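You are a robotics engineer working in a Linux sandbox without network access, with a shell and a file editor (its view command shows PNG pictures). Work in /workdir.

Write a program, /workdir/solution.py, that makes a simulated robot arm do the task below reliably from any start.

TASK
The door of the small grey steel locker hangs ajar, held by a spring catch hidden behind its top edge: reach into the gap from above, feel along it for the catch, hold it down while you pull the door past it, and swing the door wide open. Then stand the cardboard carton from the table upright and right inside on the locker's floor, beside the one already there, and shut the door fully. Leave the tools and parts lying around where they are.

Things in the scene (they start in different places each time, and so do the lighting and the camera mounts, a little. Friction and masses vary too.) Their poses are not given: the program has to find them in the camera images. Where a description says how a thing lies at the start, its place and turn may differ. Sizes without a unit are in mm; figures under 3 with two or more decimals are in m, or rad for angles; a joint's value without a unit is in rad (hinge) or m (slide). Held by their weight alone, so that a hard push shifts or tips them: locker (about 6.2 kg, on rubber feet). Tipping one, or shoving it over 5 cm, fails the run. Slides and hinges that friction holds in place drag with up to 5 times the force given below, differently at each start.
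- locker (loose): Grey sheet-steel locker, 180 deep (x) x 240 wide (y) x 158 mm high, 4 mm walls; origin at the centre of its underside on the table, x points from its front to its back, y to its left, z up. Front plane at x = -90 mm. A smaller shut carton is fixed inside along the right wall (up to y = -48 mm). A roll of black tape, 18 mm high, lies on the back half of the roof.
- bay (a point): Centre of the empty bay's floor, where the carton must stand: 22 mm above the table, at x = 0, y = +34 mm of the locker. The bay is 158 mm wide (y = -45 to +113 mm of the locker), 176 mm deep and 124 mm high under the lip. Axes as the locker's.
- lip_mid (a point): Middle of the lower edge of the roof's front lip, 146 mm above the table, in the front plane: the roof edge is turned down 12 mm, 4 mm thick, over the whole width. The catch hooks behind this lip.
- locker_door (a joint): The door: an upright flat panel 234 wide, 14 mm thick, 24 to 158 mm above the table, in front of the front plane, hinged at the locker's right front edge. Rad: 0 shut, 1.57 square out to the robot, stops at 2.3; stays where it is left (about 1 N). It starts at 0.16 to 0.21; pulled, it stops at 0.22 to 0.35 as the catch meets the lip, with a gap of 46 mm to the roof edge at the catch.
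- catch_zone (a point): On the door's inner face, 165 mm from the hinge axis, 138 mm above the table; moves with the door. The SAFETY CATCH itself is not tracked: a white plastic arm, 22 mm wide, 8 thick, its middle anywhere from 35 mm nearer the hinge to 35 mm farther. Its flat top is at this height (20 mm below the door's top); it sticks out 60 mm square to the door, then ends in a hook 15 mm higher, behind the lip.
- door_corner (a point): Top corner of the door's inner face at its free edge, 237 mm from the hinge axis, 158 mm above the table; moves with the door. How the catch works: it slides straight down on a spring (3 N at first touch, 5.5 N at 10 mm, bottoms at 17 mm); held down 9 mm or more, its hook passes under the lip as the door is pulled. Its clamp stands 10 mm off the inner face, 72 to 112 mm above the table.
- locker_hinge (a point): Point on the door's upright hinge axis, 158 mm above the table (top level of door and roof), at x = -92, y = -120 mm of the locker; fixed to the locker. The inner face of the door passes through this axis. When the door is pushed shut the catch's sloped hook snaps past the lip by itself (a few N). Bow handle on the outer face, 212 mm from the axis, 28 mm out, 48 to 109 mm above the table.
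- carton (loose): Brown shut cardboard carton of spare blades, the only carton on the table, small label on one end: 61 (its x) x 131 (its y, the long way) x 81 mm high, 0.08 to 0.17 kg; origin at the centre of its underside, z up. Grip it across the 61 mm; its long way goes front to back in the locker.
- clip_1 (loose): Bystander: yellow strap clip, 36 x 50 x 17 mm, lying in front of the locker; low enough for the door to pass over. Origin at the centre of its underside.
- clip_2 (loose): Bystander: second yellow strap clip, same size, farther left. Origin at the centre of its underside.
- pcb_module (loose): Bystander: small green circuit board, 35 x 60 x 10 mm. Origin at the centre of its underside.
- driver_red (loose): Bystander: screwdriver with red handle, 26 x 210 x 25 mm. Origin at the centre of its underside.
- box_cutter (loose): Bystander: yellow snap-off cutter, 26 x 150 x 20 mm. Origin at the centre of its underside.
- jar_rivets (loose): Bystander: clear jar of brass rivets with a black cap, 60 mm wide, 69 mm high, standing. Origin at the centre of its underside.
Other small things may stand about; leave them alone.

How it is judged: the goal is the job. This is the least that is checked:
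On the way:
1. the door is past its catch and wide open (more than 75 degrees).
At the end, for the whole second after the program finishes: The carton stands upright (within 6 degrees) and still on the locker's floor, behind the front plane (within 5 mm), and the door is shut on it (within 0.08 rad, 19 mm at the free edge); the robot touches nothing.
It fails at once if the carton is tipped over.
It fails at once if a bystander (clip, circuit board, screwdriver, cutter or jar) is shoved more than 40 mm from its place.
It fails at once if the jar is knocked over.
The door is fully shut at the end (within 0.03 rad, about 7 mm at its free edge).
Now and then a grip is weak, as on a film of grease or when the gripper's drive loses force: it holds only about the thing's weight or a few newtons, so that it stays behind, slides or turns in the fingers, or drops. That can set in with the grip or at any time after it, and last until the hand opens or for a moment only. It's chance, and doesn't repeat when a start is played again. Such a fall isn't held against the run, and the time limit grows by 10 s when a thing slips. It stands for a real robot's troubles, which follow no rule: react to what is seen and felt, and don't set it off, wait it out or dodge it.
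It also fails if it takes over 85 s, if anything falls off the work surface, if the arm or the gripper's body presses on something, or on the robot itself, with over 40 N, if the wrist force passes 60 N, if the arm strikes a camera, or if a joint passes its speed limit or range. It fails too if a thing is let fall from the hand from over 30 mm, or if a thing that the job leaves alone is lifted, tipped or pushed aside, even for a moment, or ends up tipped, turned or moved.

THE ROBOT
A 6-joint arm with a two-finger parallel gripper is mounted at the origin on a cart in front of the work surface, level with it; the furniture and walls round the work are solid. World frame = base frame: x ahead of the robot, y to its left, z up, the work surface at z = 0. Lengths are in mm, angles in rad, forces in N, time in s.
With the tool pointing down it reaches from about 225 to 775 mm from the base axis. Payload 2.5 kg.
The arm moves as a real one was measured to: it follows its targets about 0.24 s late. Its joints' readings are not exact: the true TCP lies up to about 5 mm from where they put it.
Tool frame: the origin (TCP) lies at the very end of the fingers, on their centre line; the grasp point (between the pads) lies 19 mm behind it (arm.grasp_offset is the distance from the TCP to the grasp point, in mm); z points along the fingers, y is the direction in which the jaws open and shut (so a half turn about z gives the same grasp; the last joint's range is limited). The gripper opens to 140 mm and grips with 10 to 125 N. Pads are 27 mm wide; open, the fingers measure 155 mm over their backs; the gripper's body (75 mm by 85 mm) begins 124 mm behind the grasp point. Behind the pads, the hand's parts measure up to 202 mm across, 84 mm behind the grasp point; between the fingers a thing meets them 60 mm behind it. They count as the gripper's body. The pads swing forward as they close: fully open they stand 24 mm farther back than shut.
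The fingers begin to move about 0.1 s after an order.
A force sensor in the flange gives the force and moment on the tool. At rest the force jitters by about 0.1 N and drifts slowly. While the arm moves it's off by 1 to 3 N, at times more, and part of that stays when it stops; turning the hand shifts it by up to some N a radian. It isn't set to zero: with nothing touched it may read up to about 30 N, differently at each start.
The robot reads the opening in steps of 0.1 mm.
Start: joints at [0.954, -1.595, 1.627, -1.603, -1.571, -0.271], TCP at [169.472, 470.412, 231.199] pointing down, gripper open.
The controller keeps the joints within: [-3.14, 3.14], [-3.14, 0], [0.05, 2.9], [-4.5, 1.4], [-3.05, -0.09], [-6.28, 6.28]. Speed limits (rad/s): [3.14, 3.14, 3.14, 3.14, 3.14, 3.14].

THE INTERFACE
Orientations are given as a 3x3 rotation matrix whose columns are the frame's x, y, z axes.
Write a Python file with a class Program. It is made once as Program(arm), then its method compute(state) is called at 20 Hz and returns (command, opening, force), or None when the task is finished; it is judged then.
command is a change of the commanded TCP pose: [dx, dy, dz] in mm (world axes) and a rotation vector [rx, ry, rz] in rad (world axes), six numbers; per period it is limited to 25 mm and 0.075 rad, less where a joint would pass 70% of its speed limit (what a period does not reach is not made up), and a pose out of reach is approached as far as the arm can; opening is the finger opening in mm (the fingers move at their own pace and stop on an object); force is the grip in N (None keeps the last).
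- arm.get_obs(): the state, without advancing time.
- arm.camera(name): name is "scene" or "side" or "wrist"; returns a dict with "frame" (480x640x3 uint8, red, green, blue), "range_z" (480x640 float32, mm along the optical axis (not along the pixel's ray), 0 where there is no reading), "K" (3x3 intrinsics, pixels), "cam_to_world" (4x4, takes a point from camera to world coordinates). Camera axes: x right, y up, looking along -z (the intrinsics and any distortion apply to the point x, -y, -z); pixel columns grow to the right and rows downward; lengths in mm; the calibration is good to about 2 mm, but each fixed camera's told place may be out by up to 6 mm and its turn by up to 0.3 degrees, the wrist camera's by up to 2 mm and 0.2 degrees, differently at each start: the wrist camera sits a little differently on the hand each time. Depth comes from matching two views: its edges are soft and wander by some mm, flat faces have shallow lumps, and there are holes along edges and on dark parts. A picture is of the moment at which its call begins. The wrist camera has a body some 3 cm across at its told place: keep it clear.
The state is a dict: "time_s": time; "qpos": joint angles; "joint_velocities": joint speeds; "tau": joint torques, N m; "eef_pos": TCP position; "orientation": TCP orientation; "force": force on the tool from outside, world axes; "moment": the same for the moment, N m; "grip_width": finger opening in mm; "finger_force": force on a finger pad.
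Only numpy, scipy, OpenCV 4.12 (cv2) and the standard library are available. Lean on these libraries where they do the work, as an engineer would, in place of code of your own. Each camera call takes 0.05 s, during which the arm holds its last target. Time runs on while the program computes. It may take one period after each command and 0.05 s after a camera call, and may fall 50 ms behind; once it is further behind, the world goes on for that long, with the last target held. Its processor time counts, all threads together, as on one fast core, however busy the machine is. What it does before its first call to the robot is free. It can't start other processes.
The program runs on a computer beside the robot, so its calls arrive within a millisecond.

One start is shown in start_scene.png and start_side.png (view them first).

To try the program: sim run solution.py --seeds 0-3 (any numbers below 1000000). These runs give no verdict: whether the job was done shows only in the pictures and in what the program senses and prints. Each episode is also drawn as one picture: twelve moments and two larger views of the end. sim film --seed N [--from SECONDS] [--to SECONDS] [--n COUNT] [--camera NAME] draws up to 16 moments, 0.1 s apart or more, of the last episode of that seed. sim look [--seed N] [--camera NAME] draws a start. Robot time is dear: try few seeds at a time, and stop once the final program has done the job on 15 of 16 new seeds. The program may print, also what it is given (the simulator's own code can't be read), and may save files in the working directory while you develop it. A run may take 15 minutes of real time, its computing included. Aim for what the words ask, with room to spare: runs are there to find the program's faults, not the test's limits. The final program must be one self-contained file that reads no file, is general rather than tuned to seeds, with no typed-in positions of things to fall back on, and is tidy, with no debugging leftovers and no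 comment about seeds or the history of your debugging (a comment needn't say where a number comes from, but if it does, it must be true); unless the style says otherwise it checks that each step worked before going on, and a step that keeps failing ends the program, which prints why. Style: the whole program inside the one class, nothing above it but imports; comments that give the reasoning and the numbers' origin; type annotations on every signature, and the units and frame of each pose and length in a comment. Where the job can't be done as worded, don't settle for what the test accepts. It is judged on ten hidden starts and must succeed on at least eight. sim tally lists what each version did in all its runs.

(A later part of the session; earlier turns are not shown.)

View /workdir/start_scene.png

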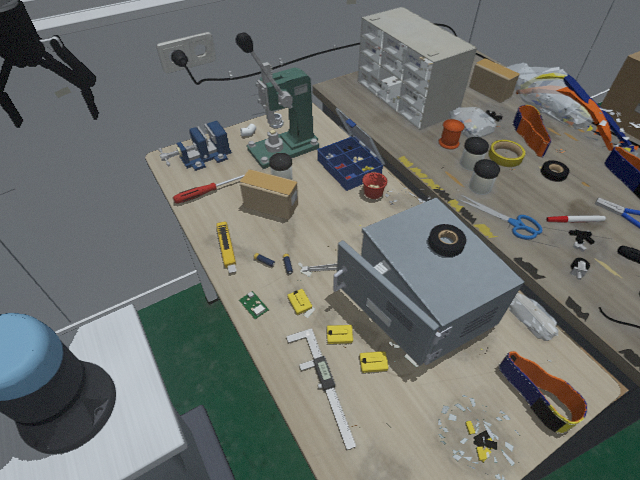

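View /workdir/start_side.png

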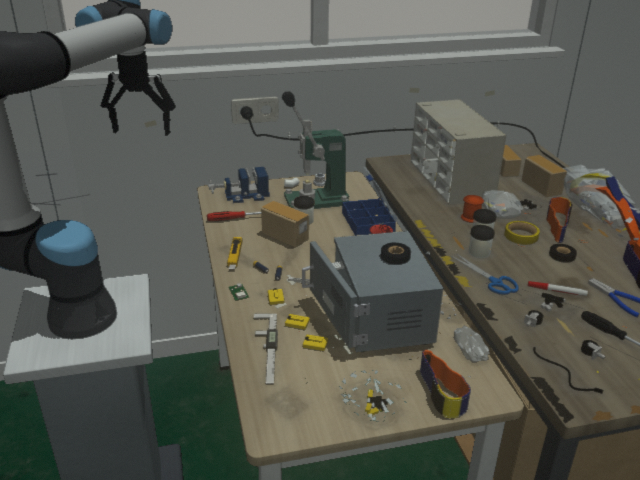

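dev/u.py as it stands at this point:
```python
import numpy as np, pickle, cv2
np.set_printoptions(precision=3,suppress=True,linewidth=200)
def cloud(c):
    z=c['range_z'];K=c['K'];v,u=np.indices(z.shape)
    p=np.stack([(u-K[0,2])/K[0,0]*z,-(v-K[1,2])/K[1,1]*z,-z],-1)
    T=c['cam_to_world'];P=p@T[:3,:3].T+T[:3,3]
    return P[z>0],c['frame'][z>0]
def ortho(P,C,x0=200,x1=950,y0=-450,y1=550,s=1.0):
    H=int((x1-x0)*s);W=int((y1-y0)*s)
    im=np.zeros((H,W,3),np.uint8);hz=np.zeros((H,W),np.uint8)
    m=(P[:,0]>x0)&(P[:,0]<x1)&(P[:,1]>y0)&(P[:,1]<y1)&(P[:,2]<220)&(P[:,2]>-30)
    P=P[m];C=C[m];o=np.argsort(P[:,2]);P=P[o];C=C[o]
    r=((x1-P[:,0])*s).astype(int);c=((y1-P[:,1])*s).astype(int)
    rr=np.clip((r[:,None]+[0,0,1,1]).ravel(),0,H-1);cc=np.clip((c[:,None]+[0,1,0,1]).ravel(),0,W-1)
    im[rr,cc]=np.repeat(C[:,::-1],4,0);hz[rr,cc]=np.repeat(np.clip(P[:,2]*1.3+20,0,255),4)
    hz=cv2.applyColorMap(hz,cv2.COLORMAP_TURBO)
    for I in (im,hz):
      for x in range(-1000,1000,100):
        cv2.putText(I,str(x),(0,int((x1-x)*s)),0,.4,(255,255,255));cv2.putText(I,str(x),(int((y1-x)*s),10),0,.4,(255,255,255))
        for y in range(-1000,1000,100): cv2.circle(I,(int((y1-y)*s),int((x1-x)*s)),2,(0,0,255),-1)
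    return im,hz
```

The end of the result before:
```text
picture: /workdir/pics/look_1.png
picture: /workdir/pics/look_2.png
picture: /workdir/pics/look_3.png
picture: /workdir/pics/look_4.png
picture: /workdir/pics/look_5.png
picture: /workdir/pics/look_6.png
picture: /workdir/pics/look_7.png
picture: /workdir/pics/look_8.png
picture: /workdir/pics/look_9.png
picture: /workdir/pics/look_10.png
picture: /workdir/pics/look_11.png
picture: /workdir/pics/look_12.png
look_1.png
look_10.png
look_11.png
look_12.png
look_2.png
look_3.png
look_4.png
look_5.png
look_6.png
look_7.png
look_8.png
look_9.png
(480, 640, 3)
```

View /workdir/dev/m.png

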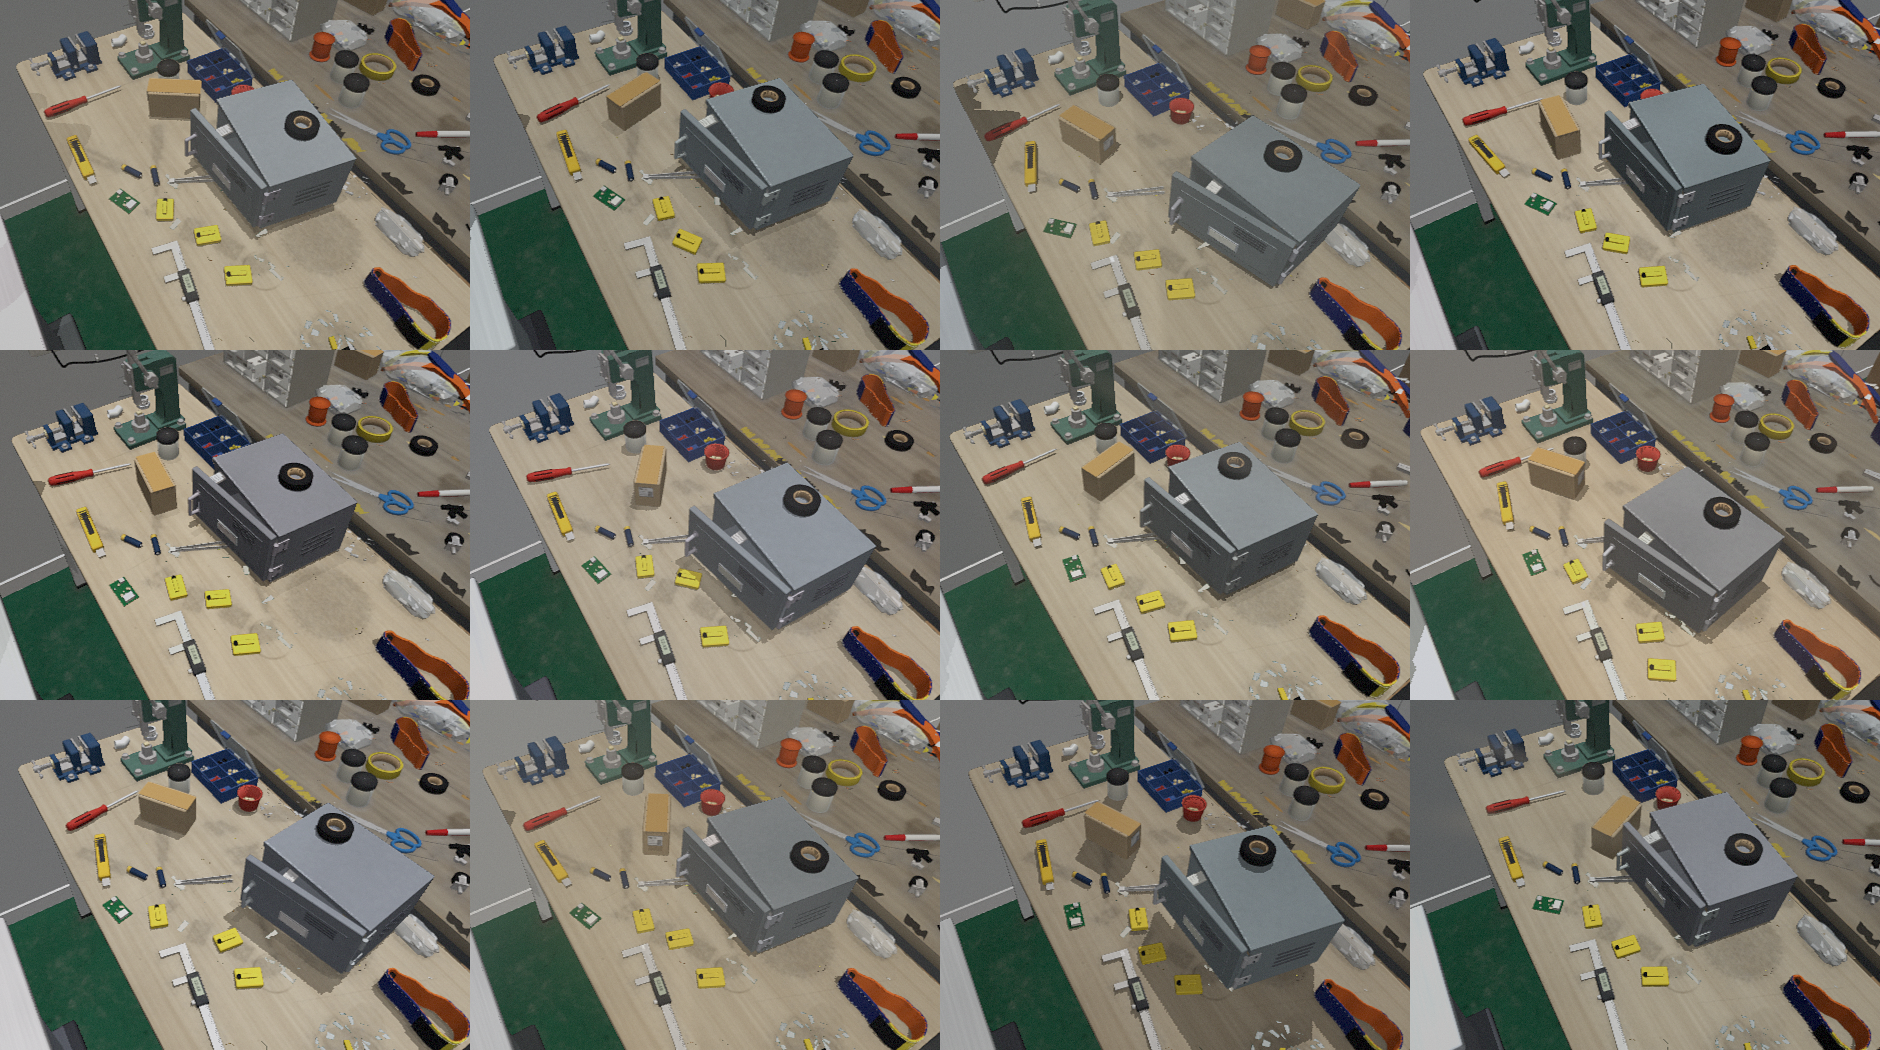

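```bash
cd /workdir; cat > dev/ex.py <<'E'
import numpy as np, pickle
from scipy.spatial.transform import Rotation as Ro
def down(a,p=np.pi/2):
    f=np.array([np.cos(a),np.sin(a),0]);u=np.array([0,0,1.])
    z=f*np.cos(p)-u*np.sin(p);x=f*np.sin(p)+u*np.cos(p)
    return np.column_stack([x,np.cross(z,x),z])
class Program:
    def __init__(s, arm):
        s.arm=arm;s.st=arm.get_obs();s.p=s.st['eef_pos'].copy();s.R=s.st['orientation'].copy();s.o=0;s.g=s.run();s.D={};s.log=[]
    def compute(s,st):
        s.st=st;s.log.append((st,s.p.copy(),s.R.copy()))
        c=next(s.g,None)
        if c is None: pickle.dump((s.D,s.log),open('dev/ex.pkl','wb'));return None
        return c,s.o,40
    def mv(s,p,R,T):
        p0,R0=s.p,s.R;w=Ro.from_matrix(R@R0.T).as_rotvec();n=int(T*20);l=0;p=np.array(p,float)
        for i in range(1,n+1):
            k=.5-.5*np.cos(np.pi*i/n);s.p=p0+k*(p-p0);s.R=Ro.from_rotvec(w*k).as_matrix()@R0
            yield np.r_[p-p0,w]*(k-l);l=k
        for i in range(14): yield np.zeros(6)
    def snap(s,n): s.D[n]={c:s.arm.camera(c) for c in('scene','wrist','side')};s.D[n]['obs']=s.st
    def run(s):
        yield from s.mv([610,-90,260],down(-1.6),3.2);s.snap('a')
        yield from s.mv([610,-70,180],down(-1.6),.8);s.snap('b')
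        yield from s.mv([400,-200,330],down(-2.1),1.5);s.snap('h0')
        for o in (61,90):
            s.o=o
            for i in range(20): yield np.zeros(6)
            s.snap(f'h{o}')
        yield from s.mv([550,170,170],down(1.05,1.05),3.5);s.snap('c')
E
sim run dev/ex.py --seeds 0; cd dev; python3 -c "
from u import *
D,L=pickle.load(open('ex.pkl','rb'))
dep=lambda c:cv2.applyColorMap(np.clip(c['range_z']/2.2,0,255).astype(np.uint8),cv2.COLORMAP_TURBO)
cv2.imwrite('w.png',np.vstack([np.hstack([D[k]['wrist']['frame'][...,::-1] for k in 'abc']),np.hstack([dep(D[k]['wrist']) for k in 'abc']),np.hstack([D[k]['scene']['frame'][...,::-1] for k in ('h0','h61','h90')])]))
for st,p,R in L[::4]: print('%.2f'%st['time_s'],st['eef_pos']-p,st['force'],st['grip_width'],st['finger_force'],'%.3f'%np.abs(R-st['orientation']).max())
"
```

View /workdir/dev/w.png

```text
seed 0: ran (16.0 s)
  peaks (forces smoothed over 0.04 s; joint_speed as a share of its limit): {'wrist_N': 0.75, 'joint_speed': 0.47}
seed 0 drawn, picture: /workdir/pics/film_5_0.png
1 run
0.00 [0. 0. 0.] [  4.062   7.093 -11.835] 140.007 0.0 0.000
0.20 [-3.863  4.92  -0.261] [  3.029   7.654 -12.355] 117.633 0.0 0.023
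0.40 [-12.032  15.333  -0.83 ] [  3.153   7.557 -11.447] 67.687 0.0 0.070
0.60 [-20.713  26.669  -1.33 ] [  3.636   7.319 -12.381] 17.627999999999997 0.0 0.116
0.80 [-28.619  37.302  -1.782] [  4.725   7.752 -12.758] 0.0 0.0 0.147
1.00 [-35.364  46.645  -2.197] [  6.739   6.877 -13.157] 0.0 0.0 0.176
1.20 [-40.739  54.332  -2.563] [  9.656   6.656 -12.906] 0.0 0.0 0.238
1.40 [-44.565  60.056  -2.871] [  9.555   5.97  -12.94 ] 0.0 0.0 0.288
1.60 [-46.835  63.585  -3.09 ] [ 10.862   3.028 -12.087] 0.0 0.0 0.312
1.80 [-47.393  64.669  -3.095] [ 10.119  -0.929 -12.719] 0.0 0.0 0.301
2.00 [-46.232  63.127  -2.871] [ 10.487  -3.813 -12.349] 0.0 0.0 0.258
2.20 [-43.295  58.925  -2.467] [  7.798  -6.066 -12.059] 0.0 0.0 0.211
2.40 [-38.676  52.332  -2.02 ] [  8.638  -7.954 -13.477] 0.0 0.0 0.222
2.60 [-32.521  43.665  -1.606] [  6.537 -10.454 -12.775] 0.0 0.0 0.204
2.80 [-25.051  33.358  -1.219] [  6.661 -10.541 -13.596] 0.0 0.0 0.163
3.00 [-16.585  21.912  -0.865] [  3.987 -12.182 -12.051] 0.0 0.0 0.109
3.20 [-7.409  9.746 -0.413] [  3.221 -11.326 -12.207] 0.0 0.0 0.049
3.40 [-1.732  2.262 -0.142] [  2.526 -10.937 -11.844] 0.0 0.0 0.012
3.60 [-0.338  0.469 -0.041] [  2.078 -10.035 -12.538] 0.0 0.0 0.002
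3.80 [-0.056  0.1    0.013] [  2.442 -10.299 -12.591] 0.0 0.0 0.000
4.15 [ 0.014 -0.722  3.018] [  2.172  -9.995 -12.313] 0.0 0.0 0.000
4.35 [ 0.125 -4.986 19.928] [  2.783 -11.716 -12.677] 0.0 0.0 0.000
4.55 [ 0.35  -8.031 31.744] [  3.962 -10.093 -12.052] 0.0 0.0 0.000
4.75 [ 0.4   -6.686 26.38 ] [  2.991 -12.183 -11.738] 0.0 0.0 0.000
4.95 [ 0.109 -2.246  8.86 ] [  3.457 -10.463 -12.883] 0.0 0.0 0.001
5.15 [-0.    -0.459  1.895] [  2.339 -11.434 -12.257] 0.0 0.0 0.000
5.35 [-0.028 -0.087  0.349] [  3.115 -10.975 -11.294] 0.0 0.0 0.000
5.55 [0.005 0.015 0.069] [  3.121 -11.417 -11.282] 0.0 0.0 0.000
5.90 [ 8.207  5.166 -5.999] [  3.618 -11.687 -11.672] 0.0 0.0 0.020
6.10 [ 24.639  15.285 -17.763] [  4.145  -9.244 -12.804] 0.0 0.0 0.059
6.30 [ 39.449  23.902 -27.907] [  1.93  -11.353 -12.502] 0.0 0.0 0.092
6.50 [ 48.014  28.415 -33.506] [  0.35  -11.348 -13.244] 0.0 0.0 0.110
6.70 [ 48.369  27.984 -33.421] [  3.637 -10.692 -11.437] 0.0 0.0 0.107
6.90 [ 40.306  22.88  -27.755] [ -0.66  -11.114  -9.2  ] 0.0 0.0 0.086
7.10 [ 25.206  14.08  -17.264] [ -0.747  -9.795 -11.073] 0.0 0.0 0.052
7.30 [ 8.044  4.266 -5.356] [ -1.179 -11.397 -12.569] 0.0 0.0 0.016
7.50 [ 1.714  0.888 -1.111] [ -0.382 -10.311 -12.249] 0.0 0.0 0.003
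7.70 [ 0.332  0.183 -0.178] [ -0.158  -9.619 -12.669] 0.0 0.0 0.001
7.90 [ 0.058  0.035 -0.008] [ -0.014  -9.391 -12.741] 0.0 0.0 0.000
8.25 [0.004 0.021 0.003] [  0.11   -9.64  -12.421] 22.374 0.0 0.000
8.45 [-0.001  0.027  0.011] [  0.184  -9.369 -12.39 ] 60.907 0.0 0.000
8.65 [0.004 0.036 0.01 ] [  0.182  -9.68  -12.731] 61.019999999999996 0.0 0.000
8.85 [ 0.005  0.026 -0.015] [  0.19   -9.547 -12.713] 61.019999999999996 0.0 0.000
9.05 [-0.006  0.017 -0.   ] [  0.089  -9.688 -12.721] 61.019999999999996 0.0 0.000
9.40 [0.009 0.032 0.01 ] [  0.233  -9.622 -12.499] 83.39399999999999 0.0 0.000
9.60 [-0.009  0.007  0.   ] [  0.078  -9.591 -12.521] 89.948 0.0 0.000
9.80 [0.003 0.009 0.018] [  0.054  -9.449 -12.747] 89.948 0.0 0.000
10.00 [-0.003  0.001  0.019] [  0.136  -9.721 -12.566] 89.948 0.0 0.000
10.20 [-0.01   0.026 -0.002] [ -0.005  -9.767 -12.561] 89.948 0.0 0.000
10.55 [-1.116 -2.716  1.186] [ -0.242  -9.732 -12.273] 89.948 0.0 0.019
10.75 [-3.43  -8.456  3.699] [ -2.065 -10.993 -11.333] 89.948 0.0 0.057
10.95 [ -5.93  -14.774   6.411] [ -1.345 -10.911 -12.572] 89.948 0.0 0.093
11.15 [ -8.292 -20.779   8.969] [ -4.127  -9.881 -12.752] 89.948 0.0 0.126
11.35 [-10.324 -26.165  11.277] [ -5.407  -8.789 -11.65 ] 89.948 0.0 0.183
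11.55 [-12.048 -30.735  13.175] [ -5.932  -7.657 -12.387] 89.948 0.0 0.240
11.75 [-13.419 -34.292  14.583] [ -6.316  -7.574 -11.337] 89.948 0.0 0.284
11.95 [-14.405 -36.693  15.473] [ -4.748  -4.761 -11.963] 89.948 0.0 0.303
12.15 [-14.864 -37.95   15.984] [ -5.27   -1.797 -11.207] 89.948 0.0 0.289
12.35 [-14.817 -38.002  15.922] [ -5.977   2.108 -10.337] 89.948 0.0 0.243
12.55 [-14.224 -36.893  15.354] [-5.555  4.564 -8.136] 89.948 0.0 0.254
12.75 [-13.085 -34.652  14.341] [-5.312  4.491 -7.446] 89.948 0.0 0.268
12.95 [-11.62  -31.298  12.826] [-1.66   4.529 -7.463] 89.948 0.0 0.253
13.15 [ -9.902 -26.867  10.884] [ 1.401  6.145 -8.36 ] 89.948 0.0 0.216
13.35 [ -7.97  -21.5     8.652] [ 2.836  6.548 -7.145] 89.948 0.0 0.167
13.55 [ -5.81  -15.425   6.174] [ 2.938  7.198 -7.84 ] 89.948 0.0 0.115
13.75 [-3.408 -8.782  3.561] [ 4.56   6.688 -7.373] 89.948 0.0 0.064
13.95 [-1.084 -2.688  1.059] [ 2.801  6.282 -7.052] 89.948 0.0 0.020
14.15 [-0.25  -0.517  0.233] [ 4.337  6.788 -7.355] 89.948 0.0 0.004
14.35 [-0.055 -0.077  0.053] [ 4.411  5.977 -7.136] 89.948 0.0 0.001
14.55 [-0.014 -0.008  0.009] [ 4.288  5.884 -7.099] 89.948 0.0 0.000
```

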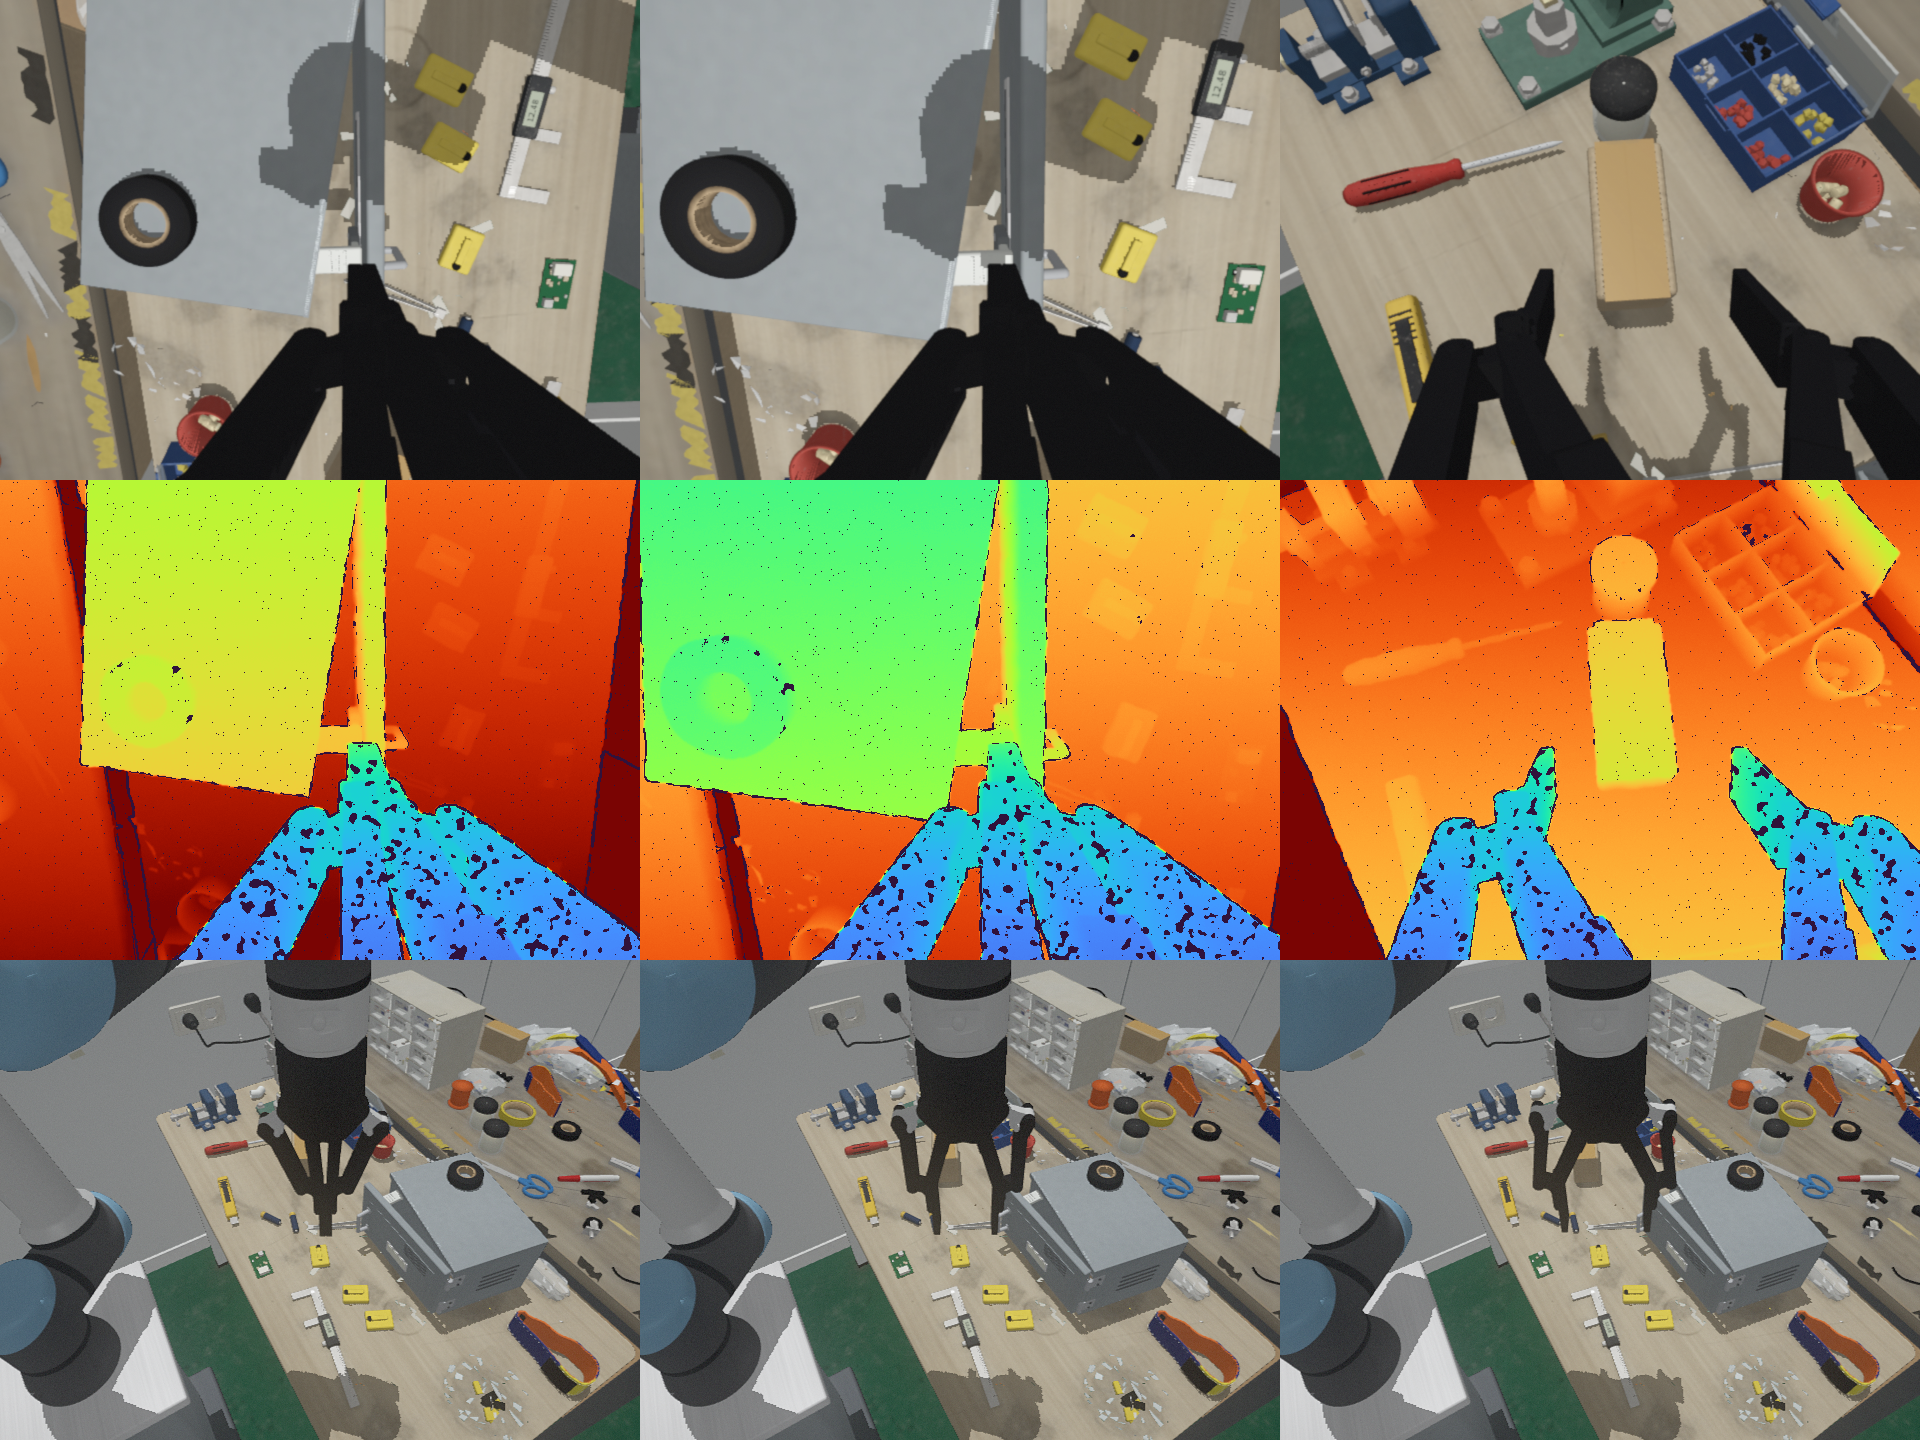

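```bash
cd /workdir/dev; python3 -c "
from u import *
D,L=pickle.load(open('ex.pkl','rb'))
ims=[]
for k in ('h0','h61','h90'):
    o=D[k]['obs'];im=np.full((800,660,3),255,np.uint8)
    for g in range(-200,200,10):
        c=(150,150,150) if g%50==0 else (225,225,225)
        cv2.line(im,(330+3*g,0),(330+3*g,800),c);cv2.line(im,(0,750+3*g),(660,750+3*g),c)
    for cam,col in(('wrist',(255,0,0)),('scene',(0,0,255))):
        P,C=cloud(D[k][cam]);T=(P-o['eef_pos'])@o['orientation']
        m=(abs(T[:,0])<50)&(abs(T[:,1])<108)&(T[:,2]<12)&(T[:,2]>-245)&(C.max(1)<70);T=T[m]
        im[(750+3*T[:,2]).astype(int),(330+3*T[:,1]).astype(int)]=col
        if cam=='wrist':
            for z in range(0,-130,-8):
                t=T[(T[:,2]<z)&(T[:,2]>z-8)]
                if len(t)>5:print(k,z,np.percentile(t[:,1],[1,99]),np.percentile(t[:,0],[50,98]))
    ims.append(im)
cv2.imwrite('w.png',np.hstack(ims))
o=[]
for k in 'ab':
    P,C=cloud(D[k]['wrist']);print(np.percentile(P[abs(P[:,2]-158)<8,2],[5,25,50,75,95]),np.percentile(P[abs(P[:,2])<8,2],[5,25,50,75,95]))
    o.append(np.hstack(ortho(P,C,530,830,-300,20,3)))
cv2.imwrite('o.png',np.vstack(o))
P,C=cloud(D['c']['wrist']);m=(abs(P[:,2]-81)<6)&(np.hypot(P[:,0]-580,P[:,1]-230)<80);print(cv2.minAreaRect(P[m,:2].astype('f4')),np.median(P[m,2]),np.median(C[m],0))
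"
```

View /workdir/dev/w.png

View /workdir/dev/o.png

```text
h0 0 [-8.067  5.319] [12.229 12.77 ]
h0 -8 [-8.38  5.28] [12.364 12.936]
h0 -16 [-8.49   6.215] [12.37  12.884]
h0 -24 [-8.708  6.165] [12.33 12.82]
h0 -32 [-13.471  13.112] [12.282 12.85 ]
h0 -40 [-13.783  12.992] [12.313 13.074]
h0 -48 [-32.949  12.099] [12.331 13.743]
h0 -56 [-31.911  38.489] [12.542 16.883]
h0 -64 [-27.562  31.211] [11.989 18.462]
h0 -72 [-30.629  29.709] [10.697 17.36 ]
h0 -80 [-32.316  30.645] [ 6.121 11.712]
h0 -88 [-35.278  34.058] [10.611 11.644]
h0 -96 [-37.734  35.98 ] [10.489 11.601]
h0 -104 [-39.933  38.612] [10.264 11.603]
h0 -112 [-41.984  41.726] [10.079 11.694]
h0 -120 [-44.733  44.391] [10.337 11.639]
h0 -128 [-47.532  46.871] [10.375 12.435]
h61 0 [-38.89   77.684] [ 7.582 12.185]
h61 -8 [-38.625  37.874] [10.579 12.598]
h61 -16 [-37.982  36.056] [ 9.68  12.792]
h61 -24 [-36.962  36.077] [ 6.756 12.906]
h61 -32 [-42.693  57.54 ] [ 5.979 12.777]
h61 -40 [-52.549  65.23 ] [ 7.704 12.737]
h61 -48 [-47.662  64.859] [ 6.494 12.687]
h61 -56 [-56.362  65.743] [ 5.816 13.987]
h61 -64 [-63.934  57.628] [ 5.197 17.653]
h61 -72 [-60.132  60.331] [10.957 18.076]
h61 -80 [-60.669  59.046] [ 5.174 11.973]
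h61 -88 [-60.945  60.6  ] [10.442 11.547]
h61 -96 [-61.214  59.578] [10.479 11.646]
h61 -104 [-60.636  59.418] [10.372 11.66 ]
h61 -112 [-60.612  59.487] [10.372 11.698]
h61 -120 [-60.321  58.743] [10.39  11.647]
h61 -128 [-60.535  54.282] [10.505 12.044]
h90 0 [-61.443  66.871] [-1.887 11.029]
h90 -8 [-81.704  57.317] [ 4.593 12.671]
h90 -16 [-53.177  57.795] [ 5.309 12.844]
h90 -24 [-55.594  56.755] [ 3.824 12.857]
h90 -32 [-61.435  71.548] [ 6.235 13.099]
h90 -40 [-67.661  55.999] [ 6.268 12.902]
h90 -48 [-65.614  74.643] [ 6.448 12.929]
h90 -56 [-66.377  57.458] [ 5.038 12.793]
h90 -64 [-68.269  73.655] [ 5.257 13.192]
h90 -72 [-71.419  74.596] [ 8.099 18.133]
h90 -80 [-75.279  70.139] [10.763 17.709]
h90 -88 [-74.334  73.191] [ 4.424 11.714]
h90 -96 [-74.376  72.209] [10.615 11.641]
h90 -104 [-72.592  70.142] [10.5   11.622]
h90 -112 [-70.631  64.935] [10.352 11.704]
h90 -120 [-69.718  59.601] [10.317 11.569]
h90 -128 [-68.78   56.789] [10.614 11.877]
[154.494 155.324 155.856 156.386 157.199] [-4.073 -3.104 -2.396 -1.578  3.728]
[154.537 155.295 155.79  156.285 157.068] [-3.957 -3.092 -2.451 -1.706  3.781]
((584.35400390625, 229.60850524902344), (128.16543579101562, 58.20375061035156), 63.90266799926758) 78.10556031957447 [183. 156. 112.]
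```

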